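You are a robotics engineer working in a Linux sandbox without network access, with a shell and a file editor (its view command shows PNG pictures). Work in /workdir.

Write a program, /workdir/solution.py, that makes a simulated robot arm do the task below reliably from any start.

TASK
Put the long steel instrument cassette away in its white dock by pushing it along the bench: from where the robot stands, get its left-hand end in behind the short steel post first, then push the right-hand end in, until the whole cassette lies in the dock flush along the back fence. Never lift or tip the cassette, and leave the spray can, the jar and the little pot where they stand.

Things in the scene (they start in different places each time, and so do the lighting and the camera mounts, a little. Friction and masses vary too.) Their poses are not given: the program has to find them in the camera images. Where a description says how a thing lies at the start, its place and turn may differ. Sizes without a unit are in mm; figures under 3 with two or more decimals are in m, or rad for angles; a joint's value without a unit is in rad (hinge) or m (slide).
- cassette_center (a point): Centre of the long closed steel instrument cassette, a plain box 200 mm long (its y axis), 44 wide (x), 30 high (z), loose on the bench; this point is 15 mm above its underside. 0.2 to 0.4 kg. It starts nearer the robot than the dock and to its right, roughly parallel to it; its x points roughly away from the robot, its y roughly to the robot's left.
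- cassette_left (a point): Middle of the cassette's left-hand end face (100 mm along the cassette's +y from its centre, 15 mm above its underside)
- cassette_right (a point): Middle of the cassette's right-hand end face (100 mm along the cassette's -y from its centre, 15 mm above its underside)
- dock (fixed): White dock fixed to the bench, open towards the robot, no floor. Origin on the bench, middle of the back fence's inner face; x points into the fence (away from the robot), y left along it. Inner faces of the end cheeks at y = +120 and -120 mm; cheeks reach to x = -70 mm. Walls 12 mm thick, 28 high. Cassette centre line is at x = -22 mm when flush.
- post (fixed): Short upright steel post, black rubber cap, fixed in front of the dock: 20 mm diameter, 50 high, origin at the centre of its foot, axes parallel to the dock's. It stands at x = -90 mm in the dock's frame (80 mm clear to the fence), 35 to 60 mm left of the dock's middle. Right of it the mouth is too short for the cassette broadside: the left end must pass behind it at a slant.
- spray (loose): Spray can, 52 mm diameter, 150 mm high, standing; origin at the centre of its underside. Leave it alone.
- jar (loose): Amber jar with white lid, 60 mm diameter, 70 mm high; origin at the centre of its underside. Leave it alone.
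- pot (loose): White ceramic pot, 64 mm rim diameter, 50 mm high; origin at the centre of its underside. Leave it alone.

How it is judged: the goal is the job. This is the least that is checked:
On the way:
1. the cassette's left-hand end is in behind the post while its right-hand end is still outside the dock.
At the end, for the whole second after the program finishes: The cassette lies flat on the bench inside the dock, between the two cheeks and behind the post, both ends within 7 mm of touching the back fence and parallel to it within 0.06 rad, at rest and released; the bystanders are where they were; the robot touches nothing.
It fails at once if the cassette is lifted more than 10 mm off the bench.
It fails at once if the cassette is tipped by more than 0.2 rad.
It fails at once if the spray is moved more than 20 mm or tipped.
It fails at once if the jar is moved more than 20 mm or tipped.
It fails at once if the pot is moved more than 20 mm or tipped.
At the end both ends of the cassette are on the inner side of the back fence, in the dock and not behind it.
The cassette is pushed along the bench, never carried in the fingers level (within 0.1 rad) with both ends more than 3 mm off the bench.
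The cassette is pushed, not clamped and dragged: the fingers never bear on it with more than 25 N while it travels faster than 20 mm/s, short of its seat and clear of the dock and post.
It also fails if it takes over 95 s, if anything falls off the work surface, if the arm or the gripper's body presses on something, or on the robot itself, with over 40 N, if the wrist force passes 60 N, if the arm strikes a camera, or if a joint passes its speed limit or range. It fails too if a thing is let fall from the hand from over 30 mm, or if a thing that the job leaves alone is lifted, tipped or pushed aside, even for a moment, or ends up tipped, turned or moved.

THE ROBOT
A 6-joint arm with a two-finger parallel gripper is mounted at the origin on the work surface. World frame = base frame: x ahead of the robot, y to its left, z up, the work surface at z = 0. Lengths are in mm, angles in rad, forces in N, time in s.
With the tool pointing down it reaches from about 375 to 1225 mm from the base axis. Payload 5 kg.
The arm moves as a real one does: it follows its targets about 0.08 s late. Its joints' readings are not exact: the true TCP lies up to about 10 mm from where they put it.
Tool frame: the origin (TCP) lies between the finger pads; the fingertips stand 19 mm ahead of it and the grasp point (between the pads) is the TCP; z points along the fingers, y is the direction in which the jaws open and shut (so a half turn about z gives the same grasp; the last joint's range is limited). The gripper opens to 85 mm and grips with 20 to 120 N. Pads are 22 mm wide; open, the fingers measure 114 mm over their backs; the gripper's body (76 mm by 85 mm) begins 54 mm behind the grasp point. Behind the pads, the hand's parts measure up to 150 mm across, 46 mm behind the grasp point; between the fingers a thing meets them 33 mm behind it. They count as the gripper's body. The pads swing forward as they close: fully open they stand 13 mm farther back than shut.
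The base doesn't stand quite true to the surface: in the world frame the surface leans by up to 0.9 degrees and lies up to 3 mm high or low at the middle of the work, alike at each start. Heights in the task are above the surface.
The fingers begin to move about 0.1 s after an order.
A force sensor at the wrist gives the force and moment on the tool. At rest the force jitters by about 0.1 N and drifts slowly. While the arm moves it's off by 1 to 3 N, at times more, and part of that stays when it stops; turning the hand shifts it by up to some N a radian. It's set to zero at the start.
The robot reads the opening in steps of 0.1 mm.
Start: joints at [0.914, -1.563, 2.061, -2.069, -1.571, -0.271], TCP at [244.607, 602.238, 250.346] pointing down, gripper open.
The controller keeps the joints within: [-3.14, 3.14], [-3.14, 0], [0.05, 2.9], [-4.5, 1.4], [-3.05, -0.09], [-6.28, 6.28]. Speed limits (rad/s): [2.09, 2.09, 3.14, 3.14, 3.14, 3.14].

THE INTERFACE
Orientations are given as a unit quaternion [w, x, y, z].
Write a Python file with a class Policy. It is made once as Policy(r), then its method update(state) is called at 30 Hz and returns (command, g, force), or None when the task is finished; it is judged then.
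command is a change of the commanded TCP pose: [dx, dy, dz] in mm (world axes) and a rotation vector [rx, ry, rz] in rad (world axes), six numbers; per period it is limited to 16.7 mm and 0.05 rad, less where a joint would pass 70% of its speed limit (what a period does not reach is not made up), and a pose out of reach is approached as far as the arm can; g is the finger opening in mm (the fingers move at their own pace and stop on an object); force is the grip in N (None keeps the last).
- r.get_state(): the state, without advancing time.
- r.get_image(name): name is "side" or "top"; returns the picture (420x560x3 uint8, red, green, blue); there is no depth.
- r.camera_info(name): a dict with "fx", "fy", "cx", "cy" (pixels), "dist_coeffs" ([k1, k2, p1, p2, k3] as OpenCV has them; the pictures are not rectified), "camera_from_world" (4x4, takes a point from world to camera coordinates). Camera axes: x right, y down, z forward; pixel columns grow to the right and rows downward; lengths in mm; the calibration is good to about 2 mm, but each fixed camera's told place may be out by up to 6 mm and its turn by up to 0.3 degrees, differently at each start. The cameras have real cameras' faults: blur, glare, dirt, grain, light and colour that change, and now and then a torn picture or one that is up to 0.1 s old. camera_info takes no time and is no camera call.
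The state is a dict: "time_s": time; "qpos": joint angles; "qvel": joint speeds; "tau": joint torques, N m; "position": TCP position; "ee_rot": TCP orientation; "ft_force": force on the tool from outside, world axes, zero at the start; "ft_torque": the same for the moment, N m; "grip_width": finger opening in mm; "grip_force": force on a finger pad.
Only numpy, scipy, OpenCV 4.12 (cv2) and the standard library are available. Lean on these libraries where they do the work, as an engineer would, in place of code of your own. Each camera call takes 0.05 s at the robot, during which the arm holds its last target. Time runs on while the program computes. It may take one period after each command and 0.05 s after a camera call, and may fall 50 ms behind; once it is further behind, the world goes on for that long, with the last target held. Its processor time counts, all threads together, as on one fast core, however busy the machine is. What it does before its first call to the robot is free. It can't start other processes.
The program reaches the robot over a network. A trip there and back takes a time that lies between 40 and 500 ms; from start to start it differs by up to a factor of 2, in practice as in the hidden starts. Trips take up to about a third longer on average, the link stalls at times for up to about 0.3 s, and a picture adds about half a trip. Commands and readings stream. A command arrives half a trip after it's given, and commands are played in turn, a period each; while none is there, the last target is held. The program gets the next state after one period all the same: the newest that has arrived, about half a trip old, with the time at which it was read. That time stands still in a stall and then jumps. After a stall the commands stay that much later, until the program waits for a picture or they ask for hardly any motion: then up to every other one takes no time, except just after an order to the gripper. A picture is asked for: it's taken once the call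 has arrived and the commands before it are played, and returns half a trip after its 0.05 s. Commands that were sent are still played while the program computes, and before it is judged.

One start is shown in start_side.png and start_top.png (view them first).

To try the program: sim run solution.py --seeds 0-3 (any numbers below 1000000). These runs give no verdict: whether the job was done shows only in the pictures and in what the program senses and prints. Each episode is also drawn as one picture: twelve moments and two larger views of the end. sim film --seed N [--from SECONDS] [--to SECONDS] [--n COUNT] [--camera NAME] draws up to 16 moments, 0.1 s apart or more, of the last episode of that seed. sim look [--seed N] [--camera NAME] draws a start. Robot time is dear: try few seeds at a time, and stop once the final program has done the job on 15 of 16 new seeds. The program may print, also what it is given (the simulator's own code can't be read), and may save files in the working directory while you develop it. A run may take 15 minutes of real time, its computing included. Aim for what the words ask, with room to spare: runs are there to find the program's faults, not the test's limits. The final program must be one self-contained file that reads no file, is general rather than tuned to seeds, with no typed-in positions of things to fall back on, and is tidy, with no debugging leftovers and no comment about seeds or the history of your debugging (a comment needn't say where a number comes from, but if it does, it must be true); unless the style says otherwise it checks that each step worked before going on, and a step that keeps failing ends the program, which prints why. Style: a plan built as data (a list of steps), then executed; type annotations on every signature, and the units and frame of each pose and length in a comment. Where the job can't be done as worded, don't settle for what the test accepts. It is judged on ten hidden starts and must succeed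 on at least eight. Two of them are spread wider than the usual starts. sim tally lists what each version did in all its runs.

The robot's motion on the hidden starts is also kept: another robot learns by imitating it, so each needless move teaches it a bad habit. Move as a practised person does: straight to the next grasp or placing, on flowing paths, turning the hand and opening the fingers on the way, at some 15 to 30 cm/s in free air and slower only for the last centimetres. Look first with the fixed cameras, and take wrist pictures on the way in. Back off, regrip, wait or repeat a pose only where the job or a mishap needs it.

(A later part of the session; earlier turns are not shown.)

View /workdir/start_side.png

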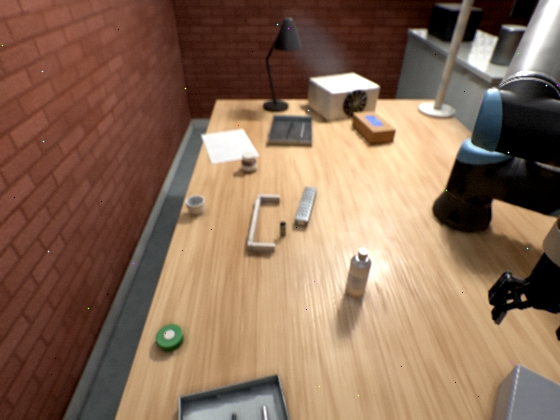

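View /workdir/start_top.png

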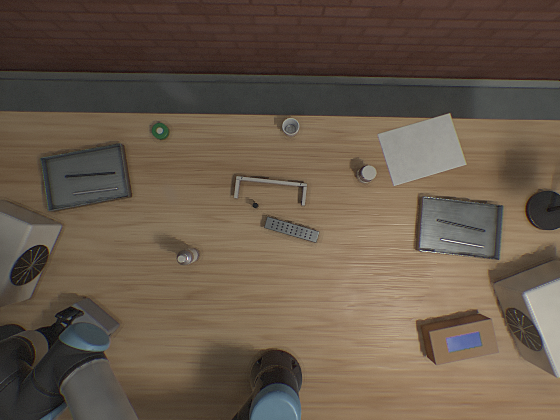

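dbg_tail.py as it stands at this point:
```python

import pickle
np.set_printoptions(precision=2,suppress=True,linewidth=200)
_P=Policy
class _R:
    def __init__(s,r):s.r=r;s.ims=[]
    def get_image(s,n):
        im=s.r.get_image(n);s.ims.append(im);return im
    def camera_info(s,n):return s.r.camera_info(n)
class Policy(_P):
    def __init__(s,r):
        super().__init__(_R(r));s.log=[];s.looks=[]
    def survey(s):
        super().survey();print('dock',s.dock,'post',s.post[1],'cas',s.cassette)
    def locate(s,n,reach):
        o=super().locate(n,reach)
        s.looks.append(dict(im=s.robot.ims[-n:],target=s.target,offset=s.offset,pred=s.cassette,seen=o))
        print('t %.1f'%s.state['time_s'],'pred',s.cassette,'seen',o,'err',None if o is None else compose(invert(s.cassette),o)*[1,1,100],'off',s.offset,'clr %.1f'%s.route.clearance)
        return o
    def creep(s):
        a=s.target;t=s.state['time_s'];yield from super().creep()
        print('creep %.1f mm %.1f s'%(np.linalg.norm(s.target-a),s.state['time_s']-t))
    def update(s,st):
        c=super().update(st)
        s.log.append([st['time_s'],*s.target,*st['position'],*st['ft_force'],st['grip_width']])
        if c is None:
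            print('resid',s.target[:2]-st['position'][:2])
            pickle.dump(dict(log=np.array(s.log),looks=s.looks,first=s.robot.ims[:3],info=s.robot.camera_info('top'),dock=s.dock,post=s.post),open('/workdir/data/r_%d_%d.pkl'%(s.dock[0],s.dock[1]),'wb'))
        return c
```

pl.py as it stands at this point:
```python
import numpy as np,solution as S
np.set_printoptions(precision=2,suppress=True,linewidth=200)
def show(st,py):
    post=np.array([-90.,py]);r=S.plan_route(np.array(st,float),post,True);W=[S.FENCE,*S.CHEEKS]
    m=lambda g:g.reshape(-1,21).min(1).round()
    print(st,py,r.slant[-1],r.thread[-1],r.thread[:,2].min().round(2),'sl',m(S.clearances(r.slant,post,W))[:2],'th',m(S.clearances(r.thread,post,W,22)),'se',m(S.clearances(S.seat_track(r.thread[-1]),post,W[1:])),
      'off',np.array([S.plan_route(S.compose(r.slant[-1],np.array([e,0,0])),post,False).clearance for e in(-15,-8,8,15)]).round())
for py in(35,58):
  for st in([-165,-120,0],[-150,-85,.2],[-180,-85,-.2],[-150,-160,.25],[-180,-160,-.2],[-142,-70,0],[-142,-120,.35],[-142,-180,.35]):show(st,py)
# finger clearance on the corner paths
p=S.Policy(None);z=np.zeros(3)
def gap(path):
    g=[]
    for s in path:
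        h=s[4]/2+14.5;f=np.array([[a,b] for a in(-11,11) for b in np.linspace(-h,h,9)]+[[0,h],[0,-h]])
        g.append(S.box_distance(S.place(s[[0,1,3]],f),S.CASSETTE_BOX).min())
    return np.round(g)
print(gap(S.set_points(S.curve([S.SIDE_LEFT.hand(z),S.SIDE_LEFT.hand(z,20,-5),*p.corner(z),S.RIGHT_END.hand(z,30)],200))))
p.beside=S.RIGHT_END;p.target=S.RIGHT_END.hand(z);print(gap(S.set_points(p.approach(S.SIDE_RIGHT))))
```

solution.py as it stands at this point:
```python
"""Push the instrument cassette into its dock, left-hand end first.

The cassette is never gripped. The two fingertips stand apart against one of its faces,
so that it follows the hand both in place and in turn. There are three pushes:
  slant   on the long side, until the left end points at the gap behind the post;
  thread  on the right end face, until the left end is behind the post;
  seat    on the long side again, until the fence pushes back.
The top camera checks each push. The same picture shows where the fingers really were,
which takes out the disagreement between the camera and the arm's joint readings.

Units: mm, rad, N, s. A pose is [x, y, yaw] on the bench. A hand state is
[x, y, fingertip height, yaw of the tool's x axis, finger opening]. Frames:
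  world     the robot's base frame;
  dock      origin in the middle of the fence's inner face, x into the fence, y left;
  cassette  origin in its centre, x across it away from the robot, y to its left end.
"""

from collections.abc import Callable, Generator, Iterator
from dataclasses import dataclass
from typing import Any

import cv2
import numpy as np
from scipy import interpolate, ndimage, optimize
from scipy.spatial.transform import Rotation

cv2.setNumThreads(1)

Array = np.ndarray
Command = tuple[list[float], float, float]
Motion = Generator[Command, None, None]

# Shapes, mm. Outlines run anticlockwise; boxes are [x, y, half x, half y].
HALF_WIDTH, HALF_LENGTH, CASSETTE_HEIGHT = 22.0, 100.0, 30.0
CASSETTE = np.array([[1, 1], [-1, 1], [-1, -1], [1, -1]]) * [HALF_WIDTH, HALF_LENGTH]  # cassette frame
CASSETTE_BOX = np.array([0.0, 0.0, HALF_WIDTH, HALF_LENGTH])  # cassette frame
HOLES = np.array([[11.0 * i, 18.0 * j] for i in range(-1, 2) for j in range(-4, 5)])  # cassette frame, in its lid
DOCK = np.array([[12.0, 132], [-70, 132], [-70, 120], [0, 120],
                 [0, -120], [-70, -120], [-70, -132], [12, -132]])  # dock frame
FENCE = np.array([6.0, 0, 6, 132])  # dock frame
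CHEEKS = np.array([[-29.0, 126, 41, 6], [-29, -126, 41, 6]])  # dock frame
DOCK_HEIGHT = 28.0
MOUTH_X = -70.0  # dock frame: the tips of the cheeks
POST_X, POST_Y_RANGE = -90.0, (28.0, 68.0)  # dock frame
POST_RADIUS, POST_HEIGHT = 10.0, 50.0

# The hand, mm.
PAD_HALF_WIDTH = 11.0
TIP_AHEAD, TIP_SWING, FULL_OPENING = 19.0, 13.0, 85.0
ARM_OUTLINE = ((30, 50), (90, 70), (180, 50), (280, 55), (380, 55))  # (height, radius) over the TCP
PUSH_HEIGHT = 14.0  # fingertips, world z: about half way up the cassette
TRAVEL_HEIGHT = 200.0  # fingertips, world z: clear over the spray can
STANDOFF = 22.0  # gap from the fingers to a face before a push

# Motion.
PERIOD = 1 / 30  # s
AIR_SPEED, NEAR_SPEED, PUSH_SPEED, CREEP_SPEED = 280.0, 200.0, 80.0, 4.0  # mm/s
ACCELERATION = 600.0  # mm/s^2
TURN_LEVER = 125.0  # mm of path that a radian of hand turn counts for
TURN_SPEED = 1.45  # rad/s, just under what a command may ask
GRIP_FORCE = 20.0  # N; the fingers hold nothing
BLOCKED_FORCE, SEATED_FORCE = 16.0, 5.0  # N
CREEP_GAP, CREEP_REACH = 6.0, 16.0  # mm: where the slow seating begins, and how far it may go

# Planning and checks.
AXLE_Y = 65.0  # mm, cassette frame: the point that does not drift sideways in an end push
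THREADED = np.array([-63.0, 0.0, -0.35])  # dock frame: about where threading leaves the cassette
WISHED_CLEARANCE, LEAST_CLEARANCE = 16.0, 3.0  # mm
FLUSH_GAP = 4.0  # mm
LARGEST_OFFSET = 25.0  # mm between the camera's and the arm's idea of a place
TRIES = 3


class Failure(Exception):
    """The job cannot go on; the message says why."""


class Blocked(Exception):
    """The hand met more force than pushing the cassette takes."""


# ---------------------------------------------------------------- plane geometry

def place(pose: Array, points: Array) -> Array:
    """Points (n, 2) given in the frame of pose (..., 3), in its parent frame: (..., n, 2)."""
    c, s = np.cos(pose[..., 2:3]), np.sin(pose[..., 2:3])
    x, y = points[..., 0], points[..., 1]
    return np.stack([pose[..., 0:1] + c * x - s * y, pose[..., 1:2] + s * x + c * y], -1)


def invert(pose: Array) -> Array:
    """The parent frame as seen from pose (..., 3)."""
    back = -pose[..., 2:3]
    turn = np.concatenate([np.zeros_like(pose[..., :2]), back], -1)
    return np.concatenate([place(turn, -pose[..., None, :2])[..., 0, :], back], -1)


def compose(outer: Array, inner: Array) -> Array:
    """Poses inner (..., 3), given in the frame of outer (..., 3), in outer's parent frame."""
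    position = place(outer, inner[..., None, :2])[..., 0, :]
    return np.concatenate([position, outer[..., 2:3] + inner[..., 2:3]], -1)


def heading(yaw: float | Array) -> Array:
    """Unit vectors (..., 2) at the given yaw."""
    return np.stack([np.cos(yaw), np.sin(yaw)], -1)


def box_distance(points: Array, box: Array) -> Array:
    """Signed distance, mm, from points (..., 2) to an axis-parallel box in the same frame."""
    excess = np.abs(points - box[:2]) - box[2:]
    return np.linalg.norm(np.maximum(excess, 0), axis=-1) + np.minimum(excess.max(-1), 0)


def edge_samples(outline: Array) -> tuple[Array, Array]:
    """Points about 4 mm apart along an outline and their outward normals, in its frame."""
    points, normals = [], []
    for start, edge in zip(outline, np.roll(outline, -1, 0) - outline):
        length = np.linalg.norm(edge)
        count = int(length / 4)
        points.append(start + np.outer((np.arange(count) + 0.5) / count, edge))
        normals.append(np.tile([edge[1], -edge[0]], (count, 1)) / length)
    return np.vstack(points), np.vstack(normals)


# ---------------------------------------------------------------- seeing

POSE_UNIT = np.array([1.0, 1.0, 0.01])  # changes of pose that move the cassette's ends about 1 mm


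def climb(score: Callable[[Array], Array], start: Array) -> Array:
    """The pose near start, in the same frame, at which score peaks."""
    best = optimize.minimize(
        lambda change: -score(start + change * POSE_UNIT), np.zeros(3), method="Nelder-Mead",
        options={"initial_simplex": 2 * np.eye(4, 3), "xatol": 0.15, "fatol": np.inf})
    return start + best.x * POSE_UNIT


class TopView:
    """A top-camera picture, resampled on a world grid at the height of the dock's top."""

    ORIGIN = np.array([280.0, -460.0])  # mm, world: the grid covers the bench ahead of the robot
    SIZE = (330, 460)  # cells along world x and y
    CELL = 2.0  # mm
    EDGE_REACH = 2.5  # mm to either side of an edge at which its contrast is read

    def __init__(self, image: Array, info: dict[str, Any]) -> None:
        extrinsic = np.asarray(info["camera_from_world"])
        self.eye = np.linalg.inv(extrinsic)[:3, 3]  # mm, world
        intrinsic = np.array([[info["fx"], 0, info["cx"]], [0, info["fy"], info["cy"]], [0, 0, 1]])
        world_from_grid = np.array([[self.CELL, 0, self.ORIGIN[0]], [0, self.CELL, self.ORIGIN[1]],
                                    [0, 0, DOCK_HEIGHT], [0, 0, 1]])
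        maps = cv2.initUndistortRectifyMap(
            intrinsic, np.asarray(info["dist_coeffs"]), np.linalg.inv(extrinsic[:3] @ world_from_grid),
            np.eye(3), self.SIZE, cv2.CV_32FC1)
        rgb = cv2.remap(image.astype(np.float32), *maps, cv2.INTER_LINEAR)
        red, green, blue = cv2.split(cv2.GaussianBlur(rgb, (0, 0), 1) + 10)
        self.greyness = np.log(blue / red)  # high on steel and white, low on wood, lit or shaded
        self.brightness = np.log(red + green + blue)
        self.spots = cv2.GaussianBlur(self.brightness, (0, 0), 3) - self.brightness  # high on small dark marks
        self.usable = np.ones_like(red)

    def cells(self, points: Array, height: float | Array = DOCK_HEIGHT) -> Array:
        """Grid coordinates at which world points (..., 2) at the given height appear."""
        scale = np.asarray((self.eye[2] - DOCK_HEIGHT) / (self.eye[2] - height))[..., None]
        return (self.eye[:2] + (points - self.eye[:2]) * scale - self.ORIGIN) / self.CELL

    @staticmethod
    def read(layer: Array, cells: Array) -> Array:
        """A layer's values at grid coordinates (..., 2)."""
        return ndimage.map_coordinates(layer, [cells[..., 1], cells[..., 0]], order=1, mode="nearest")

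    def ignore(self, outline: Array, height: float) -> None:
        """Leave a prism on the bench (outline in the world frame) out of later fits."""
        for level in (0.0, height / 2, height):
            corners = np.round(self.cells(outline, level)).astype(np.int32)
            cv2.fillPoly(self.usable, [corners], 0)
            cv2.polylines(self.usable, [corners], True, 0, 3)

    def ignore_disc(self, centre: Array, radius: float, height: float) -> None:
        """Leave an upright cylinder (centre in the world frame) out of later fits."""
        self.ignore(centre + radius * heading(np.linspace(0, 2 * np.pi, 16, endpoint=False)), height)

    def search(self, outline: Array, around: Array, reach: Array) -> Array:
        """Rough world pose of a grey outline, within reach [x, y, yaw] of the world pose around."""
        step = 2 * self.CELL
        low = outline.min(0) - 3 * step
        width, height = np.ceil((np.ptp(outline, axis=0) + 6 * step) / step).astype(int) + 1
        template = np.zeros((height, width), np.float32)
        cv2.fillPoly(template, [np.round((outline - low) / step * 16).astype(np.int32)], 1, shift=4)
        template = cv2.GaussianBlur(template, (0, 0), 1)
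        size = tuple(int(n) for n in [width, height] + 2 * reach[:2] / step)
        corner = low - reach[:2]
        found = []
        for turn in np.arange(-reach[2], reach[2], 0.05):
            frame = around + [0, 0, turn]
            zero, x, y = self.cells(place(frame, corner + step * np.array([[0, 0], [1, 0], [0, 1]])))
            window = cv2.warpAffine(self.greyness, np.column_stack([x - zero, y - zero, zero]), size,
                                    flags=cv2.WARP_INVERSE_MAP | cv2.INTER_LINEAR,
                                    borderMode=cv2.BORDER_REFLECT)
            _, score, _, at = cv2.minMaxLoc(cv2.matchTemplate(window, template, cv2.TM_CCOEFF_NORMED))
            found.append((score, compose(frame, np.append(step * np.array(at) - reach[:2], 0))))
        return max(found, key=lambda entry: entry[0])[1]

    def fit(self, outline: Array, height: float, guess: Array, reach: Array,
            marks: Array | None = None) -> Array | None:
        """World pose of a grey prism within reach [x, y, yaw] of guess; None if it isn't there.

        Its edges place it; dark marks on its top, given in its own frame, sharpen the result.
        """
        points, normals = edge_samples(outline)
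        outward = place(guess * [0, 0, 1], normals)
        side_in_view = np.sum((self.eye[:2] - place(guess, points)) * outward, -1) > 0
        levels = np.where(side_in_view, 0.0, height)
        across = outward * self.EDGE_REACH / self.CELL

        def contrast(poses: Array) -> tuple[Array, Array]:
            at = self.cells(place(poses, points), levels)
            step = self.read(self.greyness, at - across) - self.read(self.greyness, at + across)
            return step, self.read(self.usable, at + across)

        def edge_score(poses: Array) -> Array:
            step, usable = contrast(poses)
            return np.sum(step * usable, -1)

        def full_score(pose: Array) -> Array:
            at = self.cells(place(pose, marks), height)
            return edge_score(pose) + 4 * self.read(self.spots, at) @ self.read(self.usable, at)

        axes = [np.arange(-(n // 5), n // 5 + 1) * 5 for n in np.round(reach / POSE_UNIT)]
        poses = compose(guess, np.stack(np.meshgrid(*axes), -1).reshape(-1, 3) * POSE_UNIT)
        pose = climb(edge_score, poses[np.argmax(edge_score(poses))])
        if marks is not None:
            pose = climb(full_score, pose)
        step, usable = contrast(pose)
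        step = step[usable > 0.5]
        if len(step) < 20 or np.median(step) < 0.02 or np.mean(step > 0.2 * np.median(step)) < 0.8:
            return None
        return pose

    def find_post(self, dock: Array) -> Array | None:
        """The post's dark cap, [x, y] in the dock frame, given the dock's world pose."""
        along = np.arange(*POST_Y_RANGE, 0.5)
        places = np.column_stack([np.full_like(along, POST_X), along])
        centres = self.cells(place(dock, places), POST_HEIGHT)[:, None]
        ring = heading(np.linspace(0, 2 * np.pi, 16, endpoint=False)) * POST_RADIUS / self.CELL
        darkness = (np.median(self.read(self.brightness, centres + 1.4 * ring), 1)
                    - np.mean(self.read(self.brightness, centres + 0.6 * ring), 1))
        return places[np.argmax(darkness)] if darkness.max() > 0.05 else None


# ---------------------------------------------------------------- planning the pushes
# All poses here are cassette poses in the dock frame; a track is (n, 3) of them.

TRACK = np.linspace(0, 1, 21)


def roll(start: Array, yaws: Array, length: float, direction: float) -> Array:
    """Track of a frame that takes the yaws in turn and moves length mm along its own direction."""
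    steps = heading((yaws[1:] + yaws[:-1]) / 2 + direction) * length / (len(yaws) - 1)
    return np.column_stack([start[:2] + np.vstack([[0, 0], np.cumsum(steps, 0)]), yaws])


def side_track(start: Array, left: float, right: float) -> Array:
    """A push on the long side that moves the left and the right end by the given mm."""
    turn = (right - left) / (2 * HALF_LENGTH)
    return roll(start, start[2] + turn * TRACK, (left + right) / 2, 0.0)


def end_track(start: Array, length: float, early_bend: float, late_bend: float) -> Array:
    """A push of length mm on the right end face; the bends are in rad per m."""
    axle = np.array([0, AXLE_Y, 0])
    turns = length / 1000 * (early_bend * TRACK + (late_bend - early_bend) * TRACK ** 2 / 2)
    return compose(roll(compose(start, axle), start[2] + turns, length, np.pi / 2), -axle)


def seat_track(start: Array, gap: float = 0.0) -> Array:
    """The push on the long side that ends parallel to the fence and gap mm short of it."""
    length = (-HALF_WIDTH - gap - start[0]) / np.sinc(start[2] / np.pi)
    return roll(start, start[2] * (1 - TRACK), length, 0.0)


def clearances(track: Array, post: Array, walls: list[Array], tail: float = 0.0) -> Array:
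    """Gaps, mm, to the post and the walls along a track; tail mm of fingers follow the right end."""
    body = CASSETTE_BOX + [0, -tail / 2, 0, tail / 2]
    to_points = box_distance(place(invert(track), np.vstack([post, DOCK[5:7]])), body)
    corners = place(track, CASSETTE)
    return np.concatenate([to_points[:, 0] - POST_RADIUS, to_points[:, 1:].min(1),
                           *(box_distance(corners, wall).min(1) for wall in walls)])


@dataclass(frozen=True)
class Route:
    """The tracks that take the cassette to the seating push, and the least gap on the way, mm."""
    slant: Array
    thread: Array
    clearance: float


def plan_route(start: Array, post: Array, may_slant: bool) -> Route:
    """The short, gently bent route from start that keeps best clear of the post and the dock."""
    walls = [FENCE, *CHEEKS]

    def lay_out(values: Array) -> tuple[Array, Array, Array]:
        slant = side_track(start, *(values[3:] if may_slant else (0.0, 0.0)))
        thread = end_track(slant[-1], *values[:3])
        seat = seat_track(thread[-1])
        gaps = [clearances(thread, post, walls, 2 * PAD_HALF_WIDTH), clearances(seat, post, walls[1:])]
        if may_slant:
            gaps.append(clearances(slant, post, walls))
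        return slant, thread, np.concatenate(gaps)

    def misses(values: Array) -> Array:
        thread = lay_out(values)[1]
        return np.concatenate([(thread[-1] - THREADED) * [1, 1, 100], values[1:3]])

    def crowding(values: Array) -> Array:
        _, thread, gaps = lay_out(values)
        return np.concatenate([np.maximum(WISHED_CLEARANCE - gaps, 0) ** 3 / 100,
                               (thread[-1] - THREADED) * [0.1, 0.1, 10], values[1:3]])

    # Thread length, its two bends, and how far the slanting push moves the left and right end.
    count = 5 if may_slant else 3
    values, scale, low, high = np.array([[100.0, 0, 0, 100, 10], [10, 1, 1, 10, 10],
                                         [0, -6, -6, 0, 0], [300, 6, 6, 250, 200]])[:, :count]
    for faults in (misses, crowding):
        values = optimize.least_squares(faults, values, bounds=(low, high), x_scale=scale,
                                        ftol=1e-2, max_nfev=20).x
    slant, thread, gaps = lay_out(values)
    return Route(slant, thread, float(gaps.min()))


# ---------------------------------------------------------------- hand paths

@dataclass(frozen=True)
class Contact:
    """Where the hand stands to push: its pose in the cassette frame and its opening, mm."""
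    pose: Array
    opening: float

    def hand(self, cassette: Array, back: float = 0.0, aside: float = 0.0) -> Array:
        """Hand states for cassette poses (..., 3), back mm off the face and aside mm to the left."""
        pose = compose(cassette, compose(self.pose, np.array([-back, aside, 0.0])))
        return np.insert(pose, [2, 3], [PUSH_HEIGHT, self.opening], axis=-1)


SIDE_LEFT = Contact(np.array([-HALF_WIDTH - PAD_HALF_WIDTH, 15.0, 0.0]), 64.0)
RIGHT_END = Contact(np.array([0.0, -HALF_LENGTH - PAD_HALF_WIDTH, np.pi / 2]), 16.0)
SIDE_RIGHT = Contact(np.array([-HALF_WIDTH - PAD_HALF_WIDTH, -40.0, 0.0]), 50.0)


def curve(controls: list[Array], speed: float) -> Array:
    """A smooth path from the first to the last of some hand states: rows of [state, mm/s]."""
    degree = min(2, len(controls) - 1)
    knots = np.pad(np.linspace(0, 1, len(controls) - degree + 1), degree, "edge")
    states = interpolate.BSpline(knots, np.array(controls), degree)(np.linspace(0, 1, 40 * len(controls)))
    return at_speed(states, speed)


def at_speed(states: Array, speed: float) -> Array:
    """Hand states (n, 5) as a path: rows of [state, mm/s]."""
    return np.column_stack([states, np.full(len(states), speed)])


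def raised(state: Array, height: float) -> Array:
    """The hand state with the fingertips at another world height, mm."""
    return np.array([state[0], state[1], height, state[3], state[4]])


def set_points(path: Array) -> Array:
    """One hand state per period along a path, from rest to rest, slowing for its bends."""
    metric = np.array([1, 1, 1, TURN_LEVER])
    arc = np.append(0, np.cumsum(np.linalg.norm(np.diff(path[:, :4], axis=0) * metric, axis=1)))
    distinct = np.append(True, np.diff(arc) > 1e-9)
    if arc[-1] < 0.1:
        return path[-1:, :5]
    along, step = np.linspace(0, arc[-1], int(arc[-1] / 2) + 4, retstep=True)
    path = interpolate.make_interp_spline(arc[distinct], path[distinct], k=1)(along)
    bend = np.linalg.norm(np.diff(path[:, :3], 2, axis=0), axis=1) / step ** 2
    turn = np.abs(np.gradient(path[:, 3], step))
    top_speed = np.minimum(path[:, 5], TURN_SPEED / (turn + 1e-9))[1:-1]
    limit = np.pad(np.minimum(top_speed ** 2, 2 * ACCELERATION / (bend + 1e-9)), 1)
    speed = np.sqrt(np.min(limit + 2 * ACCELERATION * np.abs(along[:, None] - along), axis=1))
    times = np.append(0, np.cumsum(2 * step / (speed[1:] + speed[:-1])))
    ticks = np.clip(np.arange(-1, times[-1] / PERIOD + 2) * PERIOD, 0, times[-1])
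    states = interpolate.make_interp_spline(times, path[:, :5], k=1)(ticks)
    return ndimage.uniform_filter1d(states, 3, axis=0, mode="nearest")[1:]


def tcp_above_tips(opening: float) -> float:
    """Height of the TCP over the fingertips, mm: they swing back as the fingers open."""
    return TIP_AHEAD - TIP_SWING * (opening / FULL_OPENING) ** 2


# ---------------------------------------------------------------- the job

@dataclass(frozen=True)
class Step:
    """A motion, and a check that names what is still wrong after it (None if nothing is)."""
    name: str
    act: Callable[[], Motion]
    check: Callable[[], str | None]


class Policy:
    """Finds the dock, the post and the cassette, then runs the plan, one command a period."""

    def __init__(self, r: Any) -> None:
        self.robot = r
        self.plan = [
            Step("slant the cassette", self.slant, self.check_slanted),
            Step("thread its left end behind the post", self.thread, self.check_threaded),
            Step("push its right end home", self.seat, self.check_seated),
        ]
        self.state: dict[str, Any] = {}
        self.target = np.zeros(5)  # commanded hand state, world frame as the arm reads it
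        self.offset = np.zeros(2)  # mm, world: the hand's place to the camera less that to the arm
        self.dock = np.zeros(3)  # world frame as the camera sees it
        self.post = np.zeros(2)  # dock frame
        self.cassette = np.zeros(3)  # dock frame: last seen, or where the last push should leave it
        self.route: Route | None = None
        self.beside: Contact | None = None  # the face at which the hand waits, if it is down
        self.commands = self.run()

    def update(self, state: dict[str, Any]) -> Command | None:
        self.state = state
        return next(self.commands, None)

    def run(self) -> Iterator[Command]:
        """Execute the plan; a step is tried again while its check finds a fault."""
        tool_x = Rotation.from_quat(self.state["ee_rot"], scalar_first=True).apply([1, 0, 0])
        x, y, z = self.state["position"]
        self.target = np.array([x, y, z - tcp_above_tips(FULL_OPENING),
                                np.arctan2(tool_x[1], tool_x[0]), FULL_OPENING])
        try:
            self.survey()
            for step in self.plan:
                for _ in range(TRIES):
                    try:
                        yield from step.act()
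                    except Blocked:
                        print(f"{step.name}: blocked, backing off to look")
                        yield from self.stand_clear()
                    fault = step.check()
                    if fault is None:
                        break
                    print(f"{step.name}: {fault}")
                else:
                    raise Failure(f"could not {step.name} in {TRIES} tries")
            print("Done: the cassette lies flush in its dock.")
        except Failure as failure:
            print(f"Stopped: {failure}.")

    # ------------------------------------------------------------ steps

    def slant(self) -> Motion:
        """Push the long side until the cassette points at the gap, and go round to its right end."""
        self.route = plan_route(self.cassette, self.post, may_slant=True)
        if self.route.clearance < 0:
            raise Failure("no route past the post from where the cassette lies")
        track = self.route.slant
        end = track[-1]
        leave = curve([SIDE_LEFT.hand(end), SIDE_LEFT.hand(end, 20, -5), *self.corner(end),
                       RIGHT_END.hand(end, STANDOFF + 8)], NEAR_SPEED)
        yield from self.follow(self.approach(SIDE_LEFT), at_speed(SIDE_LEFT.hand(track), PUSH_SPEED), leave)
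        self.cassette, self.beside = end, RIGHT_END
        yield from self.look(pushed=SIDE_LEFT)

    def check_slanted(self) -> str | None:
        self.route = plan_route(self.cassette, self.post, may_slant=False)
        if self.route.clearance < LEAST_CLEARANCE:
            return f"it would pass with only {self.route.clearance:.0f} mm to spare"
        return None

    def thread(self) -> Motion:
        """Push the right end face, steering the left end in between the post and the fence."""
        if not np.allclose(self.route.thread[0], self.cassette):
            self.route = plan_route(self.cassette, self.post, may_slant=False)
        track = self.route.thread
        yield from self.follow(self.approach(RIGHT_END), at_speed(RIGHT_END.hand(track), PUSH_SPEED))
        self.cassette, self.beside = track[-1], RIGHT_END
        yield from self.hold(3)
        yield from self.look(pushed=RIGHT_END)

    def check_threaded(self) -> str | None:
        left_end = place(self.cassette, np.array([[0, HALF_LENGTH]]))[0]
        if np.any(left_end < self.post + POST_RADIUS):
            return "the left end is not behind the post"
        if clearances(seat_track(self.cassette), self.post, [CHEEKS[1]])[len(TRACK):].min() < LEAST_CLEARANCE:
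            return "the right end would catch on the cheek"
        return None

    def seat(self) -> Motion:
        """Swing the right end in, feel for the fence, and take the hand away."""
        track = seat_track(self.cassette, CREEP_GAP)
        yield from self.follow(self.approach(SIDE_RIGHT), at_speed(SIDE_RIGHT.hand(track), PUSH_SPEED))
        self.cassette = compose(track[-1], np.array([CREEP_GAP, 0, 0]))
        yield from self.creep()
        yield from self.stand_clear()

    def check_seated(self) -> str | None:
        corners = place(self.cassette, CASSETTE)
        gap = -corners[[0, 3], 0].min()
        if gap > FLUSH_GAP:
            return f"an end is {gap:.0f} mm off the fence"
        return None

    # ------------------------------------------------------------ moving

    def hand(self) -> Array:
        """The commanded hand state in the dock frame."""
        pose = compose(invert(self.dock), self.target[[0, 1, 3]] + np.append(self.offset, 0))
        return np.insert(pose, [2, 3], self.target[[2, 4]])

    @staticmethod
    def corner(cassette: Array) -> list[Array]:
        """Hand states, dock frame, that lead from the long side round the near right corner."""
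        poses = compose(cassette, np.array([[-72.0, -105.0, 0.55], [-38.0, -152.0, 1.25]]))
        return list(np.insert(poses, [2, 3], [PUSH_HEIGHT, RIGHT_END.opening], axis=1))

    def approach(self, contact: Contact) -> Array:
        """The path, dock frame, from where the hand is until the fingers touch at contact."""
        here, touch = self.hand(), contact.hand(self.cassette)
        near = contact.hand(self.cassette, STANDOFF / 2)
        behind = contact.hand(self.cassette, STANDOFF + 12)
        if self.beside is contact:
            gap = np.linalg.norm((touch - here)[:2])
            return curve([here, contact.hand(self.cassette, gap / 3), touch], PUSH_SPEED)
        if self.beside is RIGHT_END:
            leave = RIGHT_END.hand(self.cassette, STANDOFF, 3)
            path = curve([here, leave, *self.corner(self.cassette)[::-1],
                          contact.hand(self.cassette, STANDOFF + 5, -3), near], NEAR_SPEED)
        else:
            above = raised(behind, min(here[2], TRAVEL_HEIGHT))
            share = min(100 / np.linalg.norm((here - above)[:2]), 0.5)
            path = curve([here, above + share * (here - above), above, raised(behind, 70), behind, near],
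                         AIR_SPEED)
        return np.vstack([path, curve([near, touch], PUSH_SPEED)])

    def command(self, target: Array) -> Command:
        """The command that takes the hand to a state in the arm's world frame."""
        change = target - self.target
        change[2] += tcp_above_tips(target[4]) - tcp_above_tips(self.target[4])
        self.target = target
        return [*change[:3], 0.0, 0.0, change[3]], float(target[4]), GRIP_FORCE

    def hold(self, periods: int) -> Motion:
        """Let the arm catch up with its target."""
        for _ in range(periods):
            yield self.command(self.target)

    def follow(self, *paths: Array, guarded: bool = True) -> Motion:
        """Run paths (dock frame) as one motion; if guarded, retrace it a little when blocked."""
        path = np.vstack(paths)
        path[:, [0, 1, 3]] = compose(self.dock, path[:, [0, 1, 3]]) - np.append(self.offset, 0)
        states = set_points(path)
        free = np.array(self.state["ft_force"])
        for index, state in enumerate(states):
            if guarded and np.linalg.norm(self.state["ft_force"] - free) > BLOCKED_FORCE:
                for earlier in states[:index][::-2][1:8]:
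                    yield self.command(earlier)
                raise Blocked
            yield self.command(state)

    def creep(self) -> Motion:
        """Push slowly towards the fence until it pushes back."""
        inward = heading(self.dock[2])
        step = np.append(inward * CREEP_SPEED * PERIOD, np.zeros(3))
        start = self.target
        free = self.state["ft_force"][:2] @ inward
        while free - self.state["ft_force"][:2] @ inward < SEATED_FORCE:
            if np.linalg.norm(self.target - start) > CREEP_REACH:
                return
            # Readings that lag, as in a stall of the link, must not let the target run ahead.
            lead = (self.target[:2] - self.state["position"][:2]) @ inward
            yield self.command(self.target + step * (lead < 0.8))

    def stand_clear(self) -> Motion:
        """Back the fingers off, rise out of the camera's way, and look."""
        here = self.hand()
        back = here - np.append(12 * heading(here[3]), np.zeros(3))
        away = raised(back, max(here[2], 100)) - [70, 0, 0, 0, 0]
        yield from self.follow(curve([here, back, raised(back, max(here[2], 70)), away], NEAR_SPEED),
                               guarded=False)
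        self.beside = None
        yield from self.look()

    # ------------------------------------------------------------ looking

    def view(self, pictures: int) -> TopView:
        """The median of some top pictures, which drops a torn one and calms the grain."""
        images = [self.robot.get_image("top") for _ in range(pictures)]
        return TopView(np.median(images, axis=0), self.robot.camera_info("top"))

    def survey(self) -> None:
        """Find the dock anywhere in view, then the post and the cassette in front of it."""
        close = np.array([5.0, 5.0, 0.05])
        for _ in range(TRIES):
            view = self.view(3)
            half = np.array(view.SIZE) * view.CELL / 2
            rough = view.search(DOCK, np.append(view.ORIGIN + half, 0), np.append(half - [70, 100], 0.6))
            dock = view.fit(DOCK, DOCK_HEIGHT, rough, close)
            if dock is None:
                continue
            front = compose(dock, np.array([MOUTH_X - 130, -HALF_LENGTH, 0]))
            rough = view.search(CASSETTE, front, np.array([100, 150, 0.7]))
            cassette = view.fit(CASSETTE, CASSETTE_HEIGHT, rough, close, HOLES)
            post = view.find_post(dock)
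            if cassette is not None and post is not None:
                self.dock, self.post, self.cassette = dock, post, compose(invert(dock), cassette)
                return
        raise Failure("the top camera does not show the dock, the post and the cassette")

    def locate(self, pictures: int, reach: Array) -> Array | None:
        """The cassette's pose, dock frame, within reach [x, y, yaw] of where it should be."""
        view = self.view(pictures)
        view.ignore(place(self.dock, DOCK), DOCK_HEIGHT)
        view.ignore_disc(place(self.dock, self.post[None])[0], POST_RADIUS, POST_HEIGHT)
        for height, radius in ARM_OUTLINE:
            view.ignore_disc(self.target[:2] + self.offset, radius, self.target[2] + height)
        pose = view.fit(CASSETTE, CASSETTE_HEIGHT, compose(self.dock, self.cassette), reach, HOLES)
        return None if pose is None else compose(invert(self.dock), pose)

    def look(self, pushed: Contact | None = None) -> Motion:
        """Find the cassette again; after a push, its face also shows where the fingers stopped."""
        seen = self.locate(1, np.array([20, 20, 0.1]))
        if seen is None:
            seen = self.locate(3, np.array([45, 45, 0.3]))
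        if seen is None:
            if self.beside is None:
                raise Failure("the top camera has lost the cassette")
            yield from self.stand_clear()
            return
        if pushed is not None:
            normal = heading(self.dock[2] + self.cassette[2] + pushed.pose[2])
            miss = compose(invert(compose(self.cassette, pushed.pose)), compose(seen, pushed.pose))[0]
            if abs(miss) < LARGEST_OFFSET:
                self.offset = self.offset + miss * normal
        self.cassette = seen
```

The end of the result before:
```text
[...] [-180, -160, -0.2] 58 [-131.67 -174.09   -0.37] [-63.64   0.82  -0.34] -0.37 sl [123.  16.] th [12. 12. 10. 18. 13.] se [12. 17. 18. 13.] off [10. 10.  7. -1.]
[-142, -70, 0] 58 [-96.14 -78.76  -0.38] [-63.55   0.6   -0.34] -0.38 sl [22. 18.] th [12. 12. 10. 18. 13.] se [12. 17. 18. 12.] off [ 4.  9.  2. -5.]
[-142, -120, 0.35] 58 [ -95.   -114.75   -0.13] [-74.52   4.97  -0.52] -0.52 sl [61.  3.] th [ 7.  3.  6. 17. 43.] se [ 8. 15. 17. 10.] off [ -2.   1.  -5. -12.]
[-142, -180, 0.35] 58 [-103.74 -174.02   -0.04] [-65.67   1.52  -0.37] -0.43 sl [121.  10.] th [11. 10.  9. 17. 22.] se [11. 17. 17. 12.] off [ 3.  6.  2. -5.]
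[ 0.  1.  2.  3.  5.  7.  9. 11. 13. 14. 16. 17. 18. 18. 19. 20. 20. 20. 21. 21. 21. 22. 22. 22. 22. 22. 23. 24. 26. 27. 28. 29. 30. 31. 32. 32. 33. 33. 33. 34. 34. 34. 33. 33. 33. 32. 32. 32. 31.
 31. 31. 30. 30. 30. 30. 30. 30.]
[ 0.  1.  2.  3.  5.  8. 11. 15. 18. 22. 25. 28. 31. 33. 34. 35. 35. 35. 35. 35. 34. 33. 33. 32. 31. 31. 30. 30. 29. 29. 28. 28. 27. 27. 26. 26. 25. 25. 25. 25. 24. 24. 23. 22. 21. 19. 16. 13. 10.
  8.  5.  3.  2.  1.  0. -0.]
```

```bash
cd /workdir; python3 - <<'E'
s=open('solution.py').read()
def rep(a,b):
    global s
    assert s.count(a)==1,a
    s=s.replace(a,b)
rep("        self.route: Route | None = None\n","")
rep("WISHED_CLEARANCE, LEAST_CLEARANCE = 16.0, 3.0  # mm","""WISHED_CLEARANCE, LEAST_CLEARANCE = 16.0, 2.0  # mm
GRAZE = -3.0  # mm: a planned overlap this small only makes the cassette slide along the obstacle
SLANT_SHORT = 4.0  # mm: threading can steer out a slanting push that is short, but not a long one""")
a=s.index("    def slant(self)");b=s.index("    # ------------------------------------------------------------ moving")
s=s[:a]+'''    def route(self, may_slant: bool) -> Route:
        """The route onward from where the cassette lies, if there is one."""
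        route = plan_route(self.cassette, self.post, may_slant)
        if route.clearance < GRAZE:
            raise Failure("no way between the post and the cheek from where the cassette lies")
        return route

    def slant(self) -> Motion:
        """Push the long side until the cassette points at the gap, and go round to its right end."""
        track = compose(self.route(may_slant=True).slant, np.outer(TRACK, [-SLANT_SHORT, 0, 0]))
        end = track[-1]
        onward = curve([SIDE_LEFT.hand(end), SIDE_LEFT.hand(end, 20, -5), *corner(end),
                        RIGHT_END.hand(end, STANDOFF)], NEAR_SPEED)
        yield from self.push(SIDE_LEFT, track, onward)
        self.beside = RIGHT_END
        yield from self.look(pushed=SIDE_LEFT)

    def check_slanted(self) -> str | None:
        clearance = plan_route(self.cassette, self.post, may_slant=False).clearance
        if clearance >= LEAST_CLEARANCE:
            return None
        if self.route(may_slant=True).clearance < clearance + LEAST_CLEARANCE and clearance >= GRAZE:
            return None  # tight, but more slanting would not help
        return "it does not point at the gap yet"

    def thread(self) -> Motion:
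        """Push the right end face, steering the left end in between the post and the fence."""
        yield from self.push(RIGHT_END, self.route(may_slant=False).thread)
        yield from self.hold(3)
        yield from self.look(pushed=RIGHT_END)

    def check_threaded(self) -> str | None:
        left_end = place(self.cassette, np.array([[0, HALF_LENGTH]]))[0]
        if np.any(left_end < self.post + POST_RADIUS):
            return "the left end is not behind the post"
        if cheek_margin(seat_track(self.cassette)) < LEAST_CLEARANCE:
            return "the right end would catch on the cheek"
        return None

    def seat(self) -> Motion:
        """Swing the right end in, feel for the fence, and take the hand away."""
        start = np.minimum(self.cassette, [-HALF_WIDTH - CREEP_GAP, np.inf, np.inf])
        yield from self.push(SIDE_RIGHT, seat_track(start, CREEP_GAP))
        yield from self.creep()
        self.cassette = seat_track(self.cassette)[-1]
        yield from self.stand_clear()

    def check_seated(self) -> str | None:
        gap = np.abs(place(self.cassette, CASSETTE[[0, 3]])[:, 0]).max()
        return f"an end is {gap:.0f} mm off the fence" if gap > FLUSH_GAP else None

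'''+s[b:]
rep('''@dataclass(frozen=True)
class Route''','''def cheek_margin(track: Array) -> float:
    """How far, mm, the far right corner keeps inside the right cheek once it is in the mouth."""
    corners = place(track, CASSETTE[3:])[:, 0]
    return float(corners[corners[:, 0] > MOUTH_X, 1].min() - DOCK[5, 1])


@dataclass(frozen=True)
class Route''')
a=s.index("    @staticmethod\n    def corner");b=s.index("    def stand_clear")
s=s[:a]+'''    def approach(self, contact: Contact, cassette: Array) -> Array:
        """The path from where the hand is until the fingers touch the cassette, dock frame."""
        here, touch = self.hand(), contact.hand(cassette)
        if self.beside is contact:
            gap = np.linalg.norm((touch - here)[:2])
            return curve([here, contact.hand(cassette, gap / 3), touch], PUSH_SPEED)
        near, behind = contact.hand(cassette, STANDOFF / 2), contact.hand(cassette, STANDOFF)
        if self.beside is RIGHT_END:
            leave = RIGHT_END.hand(cassette, STANDOFF, 5)
            path = curve([here, leave, *corner(cassette)[::-1], behind, near], NEAR_SPEED)
        else:
            landing = contact.hand(cassette, STANDOFF + 10)
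            above = raised(landing, min(here[2], TRAVEL_HEIGHT))
            share = 100 / max(np.linalg.norm((here - above)[:2]), 200)
            path = curve([here, above + share * (here - above), above, raised(landing, 70), landing, near],
                         AIR_SPEED)
        return np.vstack([path, curve([near, touch], PUSH_SPEED)])

    def push(self, contact: Contact, track: Array, *onward: Array) -> Motion:
        """Go to contact, push the cassette along track and carry on along onward, without a stop."""
        states = contact.hand(track)
        try:
            yield from self.follow(self.approach(contact, track[0]), at_speed(states, PUSH_SPEED), *onward)
        except Blocked:
            self.cassette = track[np.argmin(np.linalg.norm(states[:, :2] - self.hand()[:2], axis=1))]
            raise
        self.cassette, self.beside = track[-1], contact

    def command(self, target: Array) -> Command:
        """The command that takes the hand to a state in the arm's world frame."""
        change = target - self.target
        change[2] += tcp_above_tips(target[4]) - tcp_above_tips(self.target[4])
        self.target = target
        return [*change[:3], 0.0, 0.0, change[3]], float(target[4]), GRIP_FORCE

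    def hold(self, periods: int) -> Motion:
        """Let the arm catch up with its target."""
        for _ in range(periods):
            yield self.command(self.target)

    def follow(self, *paths: Array, guarded: bool = True) -> Motion:
        """Run paths (dock frame) as one motion; if guarded, retrace it a little when blocked."""
        path = np.vstack(paths)
        path[:, [0, 1, 3]] = compose(self.dock, path[:, [0, 1, 3]]) - np.append(self.offset, 0)
        states = set_points(path)
        free = np.array(self.state["ft_force"])
        for index, state in enumerate(states):
            if guarded and np.linalg.norm(self.state["ft_force"] - free) > BLOCKED_FORCE:
                for earlier in states[:index][::-1][1:12]:
                    yield self.command(earlier)
                raise Blocked
            yield self.command(state)

    def creep(self) -> Motion:
        """Push slowly towards the fence until it pushes back."""
        inward = heading(self.dock[2])
        step = np.append(inward * CREEP_SPEED * PERIOD, np.zeros(3))
        free = self.state["ft_force"][:2] @ inward
        for _ in range(int(CREEP_TIME / PERIOD)):
            if free - self.state["ft_force"][:2] @ inward > SEATED_FORCE:
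                return
            # The arm is stiff: while the readings lag, the target must not run ahead of them.
            lead = (self.target[:2] - self.state["position"][:2]) @ inward
            yield self.command(self.target + step * (lead < CREEP_LEAD))

'''+s[b:]
rep("CREEP_GAP, CREEP_REACH = 6.0, 16.0  # mm: where the slow seating begins, and how far it may go","""CREEP_GAP = 6.0  # mm short of the fence at which the slow seating begins
CREEP_LEAD = 1.1  # mm by which its target may lead the hand
CREEP_TIME = 4.0  # s that it may last""")
rep('''def curve(''','''def corner(cassette: Array) -> list[Array]:
    """Hand states that lead from the long side round the near right corner, in the pose's frame."""
    poses = compose(cassette, np.array([[-66.0, -105.0, 0.6], [-34.0, -146.0, 1.25]]))
    return list(np.insert(poses, [2, 3], [PUSH_HEIGHT, RIGHT_END.opening], axis=1))


def curve(''')
rep("STANDOFF = 22.0","STANDOFF = 25.0")
open('solution.py','w').write(s)
E
sed -i "s/,'clr %.1f'%s.route.clearance)/)/" dbg_tail.py
python3 - <<'E'
s=open('/workdir/dbg_tail.py').read()
s=s.replace("    def creep(s):","    def route(s,may_slant):\n        o=super().route(may_slant);print('   clr %.1f'%o.clearance);return o\n    def creep(s):").replace("            print('resid',s.target[:2]-st['position'][:2])\n","")
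open('/workdir/dbg_tail.py','w').write(s)
E
sed -i 's/p.corner/S.corner/;s/p.approach(S.SIDE_RIGHT)/p.approach(S.SIDE_RIGHT,z)/;s/hand(z,30)/hand(z,25)/' pl.py; python3 pl.py | tail -4
cat solution.py dbg_tail.py > dbg.py; sim run dbg.py --seeds 1,3,8,11,12,15
```

```text
[ 0.  1.  2.  3.  5.  7.  9. 10. 12. 13. 14. 15. 16. 16. 16. 16. 17. 17. 17. 17. 17. 17. 17. 16. 16. 17. 18. 19. 20. 21. 22. 24. 24. 25. 26. 27. 27. 28. 28. 28. 28. 28. 28. 27. 27. 27. 26. 26. 26.
 25. 25. 25. 25. 25. 25. 25.]
[ 0.  1.  2.  3.  5.  8. 11. 15. 19. 22. 25. 28. 29. 30. 31. 31. 30. 30. 29. 29. 28. 27. 26. 26. 25. 25. 24. 23. 23. 22. 22. 21. 21. 20. 20. 20. 20. 20. 21. 21. 21. 21. 20. 20. 18. 17. 14. 11.  9.
  6.  4.  2.  1.  0.  0. -0.]
seed 1: ran (16.62 s, 0.18 s of it while the program computed)
  peaks (forces smoothed over 0.04 s; joint_speed as a share of its limit): {'wrist_N': 13.65, 'joint_speed': 0.5}
  printed:
    dock [580.95 229.94   0.2 ] post 44.0 cas [-162.83 -157.75    0.01]
       clr 7.1
    t 6.4 pred [-129.46 -162.98   -0.37] seen [-139.5  -163.27   -0.33] err [-9.27 -3.85  3.8 ] off [0. 0.]
       clr 6.8
    t 9.7 pred [-60.57  -1.59  -0.34] seen [-59.08   2.    -0.34] err [ 0.22  3.88 -0.44] off [-9.68  1.64]
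    creep 6.4 mm 1.7 s
    t 15.2 pred [-22.    -3.35  -0.  ] seen [-21.98  -2.94   0.  ] err [0.02 0.41 0.26] off [-9.15  5.48]
    Done: the cassette lies flush in its dock.
seed 3: ran (17.3 s, 0.28 s of it while the program computed)
  peaks (forces smoothed over 0.04 s; joint_speed as a share of its limit): {'wrist_N': 13.27, 'joint_speed': 0.5}
  printed:
    dock [577.34  25.48   0.04] post 44.5 cas [-158.31 -151.76   -0.01]
       clr 7.2
    t 7.0 pred [-127.1  -156.91   -0.36] seen [-132.49 -157.64   -0.32] err [-4.77 -2.6   4.22] off [0. 0.]
       clr 7.1
    t 10.1 pred [-60.81  -1.44  -0.34] seen [-60.63  -4.8   -0.34] err [ 1.28 -3.11 -0.34] off [-5.09  1.73]
    creep 6.8 mm 1.7 s
    t 15.8 pred [-22.   -10.39  -0.  ] seen [-21.86 -10.35   0.  ] err [0.14 0.04 0.07] off [-6.   -1.24]
    Done: the cassette lies flush in its dock.
seed 8: ran (16.33 s, 0.2 s of it while the program computed)
  peaks (forces smoothed over 0.04 s; joint_speed as a share of its limit): {'wrist_N': 12.41, 'joint_speed': 0.48}
  printed:
    dock [685.28 102.79   0.12] post 42.5 cas [-176.68 -124.12   -0.12]
       clr 6.8
    t 6.8 pred [-125.28 -137.69   -0.42] seen [-134.1  -137.73   -0.42] err [-8.05 -3.62  0.09] off [0. 0.]
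       clr 6.5
    t 9.8 pred [-60.39  -1.88  -0.34] seen [-59.38  -6.41  -0.35] err [ 2.46 -3.94 -0.87] off [-7.72  2.34]
    creep 4.8 mm 1.2 s
    t 14.9 pred [-22.  -11.9  -0. ] seen [-21.86 -12.36   0.  ] err [ 0.14 -0.46  0.03] off [-8.56 -1.51]
    Done: the cassette lies flush in its dock.
seed 11: ran (17.77 s, 0.23 s of it while the program computed)
  peaks (forces smoothed over 0.04 s; joint_speed as a share of its limit): {'wrist_N': 15.76, 'joint_speed': 0.51}
  printed:
    dock [589.69 -59.21  -0.21] post 57.5 cas [-150.63 -113.12   -0.01]
       clr 9.7
    t 7.0 pred [-115.67 -119.14   -0.38] seen [-126.22 -119.9    -0.3 ] err [-9.54 -4.58  7.47] off [0. 0.]
       clr 6.1
    t 9.9 pred [-72.42   3.81  -0.49] seen [-72.66   0.75  -0.49] err [ 1.21 -2.82 -0.7 ] off [-8.81  5.83]
    creep 8.3 mm 2.1 s
    t 16.3 pred [-22.   -10.52  -0.  ] seen [-21.59  -9.52   0.  ] err [0.41 1.   0.48] off [-10.61   3.68]
    Done: the cassette lies flush in its dock.
seed 12: ran (15.99 s, 0.12 s of it while the program computed)
  peaks (forces smoothed over 0.04 s; joint_speed as a share of its limit): {'wrist_N': 12.45, 'joint_speed': 0.5}
  printed:
    dock [631.97  49.17  -0.14] post 38.5 cas [-152.38  -95.51    0.01]
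       clr 5.9
    t 6.7 pred [-107.55 -103.36   -0.39] seen [-119.23 -103.28   -0.39] err [-10.81  -4.41   0.4 ] off [0. 0.]
       clr 3.9
    t 9.2 pred [-62.56  -1.16  -0.39] seen [-60.15   1.38  -0.4 ] err [ 1.26  3.26 -0.66] off [-9.34  5.57]
    creep 5.3 mm 1.4 s
    t 14.5 pred [-22.   -5.1  -0. ] seen [-21.97  -5.75   0.  ] err [ 0.03 -0.65  0.42] off [-7.68  8.38]
    Done: the cassette lies flush in its dock.
seed 15: ran (15.78 s, 0.17 s of it while the program computed)
  peaks (forces smoothed over 0.04 s; joint_speed as a share of its limit): {'wrist_N': 13.28, 'joint_speed': 0.52}
  printed:
    dock [612.09 162.49  -0.2 ] post 37.5 cas [-166.53  -87.1     0.15]
       clr 5.6
    t 6.6 pred [-108.37  -94.37   -0.44] seen [-116.48  -95.05   -0.43] err [-7.04 -4.07  1.34] off [0. 0.]
       clr 3.4
    t 9.0 pred [-62.06  -2.53  -0.39] seen [-61.33  -5.22  -0.39] err [ 1.7  -2.21  0.09] off [-5.81  4.33]
    creep 5.3 mm 1.4 s
    t 14.3 pred [-22.   -11.84  -0.  ] seen [-22.32 -12.13   0.  ] err [-0.32 -0.29  0.24] off [-7.04  2.5 ]
    Done: the cassette lies flush in its dock.
seed 1 drawn, picture: /workdir/pics/film_27_1.png
seed 3 drawn, picture: /workdir/pics/film_27_3.png
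seed 8 drawn, picture: /workdir/pics/film_27_8.png
seed 11 drawn, picture: /workdir/pics/film_27_11.png
seed 12 drawn, picture: /workdir/pics/film_27_12.png
seed 15 drawn, picture: /workdir/pics/film_27_15.png
6 run
```

```bash
cd /workdir; python3 - <<'E'
s=open('solution.py').read()
def rep(a,b):
    global s
    assert s.count(a)==1,a
    s=s.replace(a,b)
rep("SLANT_SHORT = 4.0","SLANT_SHORT = 2.0")
rep("self.offset = np.zeros(2)  # mm, world: the hand's place to the camera less that to the arm","self.offset = USUAL_OFFSET  # mm, world; corrected after each push")
rep("PUSH_HEIGHT = 14.0","USUAL_OFFSET = np.array([-7.0, 3.0])  # world: the hand's place by the camera less that by the arm\nPUSH_HEIGHT = 14.0")
rep("LARGEST_OFFSET = 25.0  # mm between the camera's and the arm's idea of a place","LARGEST_MISS = 25.0  # mm: a push that ends farther out than this says nothing about the hand")
a=s.index("        if pushed is not None:");
s=s[:a]+'''        if pushed is not None:
            # The finger that ended nearer to the face is the one that was touching it.
            fingers = np.array([[0, 0.5], [0, -0.5]]) * pushed.opening
            shift = compose(invert(compose(self.cassette, pushed.pose)), compose(seen, pushed.pose))
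            miss = place(shift, fingers)[:, 0].min()
            if abs(miss) < LARGEST_MISS:
                self.offset = self.offset + miss * heading(self.dock[2] + self.cassette[2] + pushed.pose[2])
        self.cassette = seen
'''
open('solution.py','w').write(s)
E
cat solution.py dbg_tail.py > dbg.py
sed 's/USUAL_OFFSET = np.array(\[-7.0, 3.0\])/USUAL_OFFSET = np.array([-15.0, 12.0])/' dbg.py > dbgA.py
sed 's/USUAL_OFFSET = np.array(\[-7.0, 3.0\])/USUAL_OFFSET = np.array([12.0, -10.0])/' dbg.py > dbgB.py
sim run dbgA.py --seeds 15,3; sim run dbgB.py --seeds 12,11
```

```text
seed 15: ran (8.22 s, 0.21 s of it while the program computed)
  peaks (forces smoothed over 0.04 s; joint_speed as a share of its limit): {'wrist_N': 1.77, 'joint_speed': 0.51}
  printed:
    dock [612.09 162.49  -0.2 ] post 37.5 cas [-166.53  -87.1     0.15]
       clr 5.6
    t 6.6 pred [-106.56  -95.22   -0.44] seen [-92.32 -93.93  -0.42] err [12.33  7.24  1.72] off [-15.  12.]
    Stopped: no way between the post and the cheek from where the cassette lies.
seed 3: ran (17.13 s, 0.12 s of it while the program computed)
  peaks (forces smoothed over 0.04 s; joint_speed as a share of its limit): {'wrist_N': 18.36, 'joint_speed': 0.5}
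  printed:
    dock [577.34  25.48   0.04] post 44.5 cas [-158.31 -151.76   -0.01]
       clr 7.2
    t 7.0 pred [-125.23 -157.63   -0.36] seen [-113.09 -159.01   -0.34] err [11.84  3.04  2.38] off [-15.  12.]
       clr 3.6
    t 9.9 pred [-59.88  -2.51  -0.37] seen [-63.58 -11.3   -0.37] err [-0.32 -9.53 -0.38] off [-4.84  8.55]
    thread its left end behind the post: the right end would catch on the cheek
       clr 4.7
    t 10.5 pred [-59.73  -4.5   -0.35] seen [-60.01  -4.45  -0.35] err [-0.27 -0.05 -0.32] off [-7.91 -0.49]
    creep 5.1 mm 1.3 s
    t 15.7 pred [-22.   -10.17  -0.  ] seen [-21.91 -10.76   0.  ] err [ 0.09 -0.59  0.14] off [-7.94 -0.56]
    Done: the cassette lies flush in its dock.
seed 3 drawn, picture: /workdir/pics/film_29_3.png
seed 15 drawn, picture: /workdir/pics/film_29_15.png
2 run
seed 12: ran (19.78 s, 0.29 s of it while the program computed)
  peaks (forces smoothed over 0.04 s; joint_speed as a share of its limit): {'wrist_N': 14.76, 'joint_speed': 0.5}
  printed:
    dock [631.97  49.17  -0.14] post 38.5 cas [-152.38  -95.51    0.01]
       clr 5.9
    t 6.7 pred [-105.71 -104.13   -0.39] seen [-129.29 -103.94   -0.33] err [-21.84  -8.88   6.55] off [ 12. -10.]
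       clr 5.9
    slant the cassette: it does not point at the gap yet
       clr 5.9
    t 10.9 pred [-108.67 -111.65   -0.39] seen [-110.69 -112.02   -0.4 ] err [-1.72 -1.11 -0.25] off [-9.34  2.73]
       clr 6.0
    t 13.3 pred [-59.83  -2.15  -0.34] seen [-56.84   2.71  -0.34] err [ 1.21  5.58 -0.43] off [-10.85   3.63]
    creep 4.8 mm 1.2 s
    t 18.3 pred [-22.    -2.26  -0.  ] seen [-21.88  -2.89   0.  ] err [ 0.12 -0.63  0.22] off [-8.29  8.54]
    Done: the cassette lies flush in its dock.
seed 11: ran (17.24 s, 0.49 s of it while the program computed)
  peaks (forces smoothed over 0.04 s; joint_speed as a share of its limit): {'wrist_N': 1.79, 'joint_speed': 0.48}
  printed:
    dock [589.69 -59.21  -0.21] post 57.5 cas [-150.63 -113.12   -0.01]
       clr 9.7
    t 7.0 pred [-113.81 -119.88   -0.38] seen [-134.53 -120.07   -0.22] err [-19.2   -7.8   15.57] off [ 12. -10.]
       clr 9.7
    slant the cassette: it does not point at the gap yet
       clr 9.7
    t 11.3 pred [-115.87 -125.64   -0.37] seen [-134.49 -120.06   -0.22] err [-19.36  -1.63  15.38] off [ 12. -10.]
       clr 9.7
    slant the cassette: it does not point at the gap yet
       clr 9.7
    t 15.6 pred [-115.87 -125.62   -0.37] seen [-134.49 -120.04   -0.22] err [-19.38  -1.63  15.34] off [ 12. -10.]
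       clr 9.7
    slant the cassette: it does not point at the gap yet
    Stopped: could not slant the cassette in 3 tries.
seed 11 drawn, picture: /workdir/pics/film_31_11.png
seed 12 drawn, picture: /workdir/pics/film_31_12.png
2 run
```

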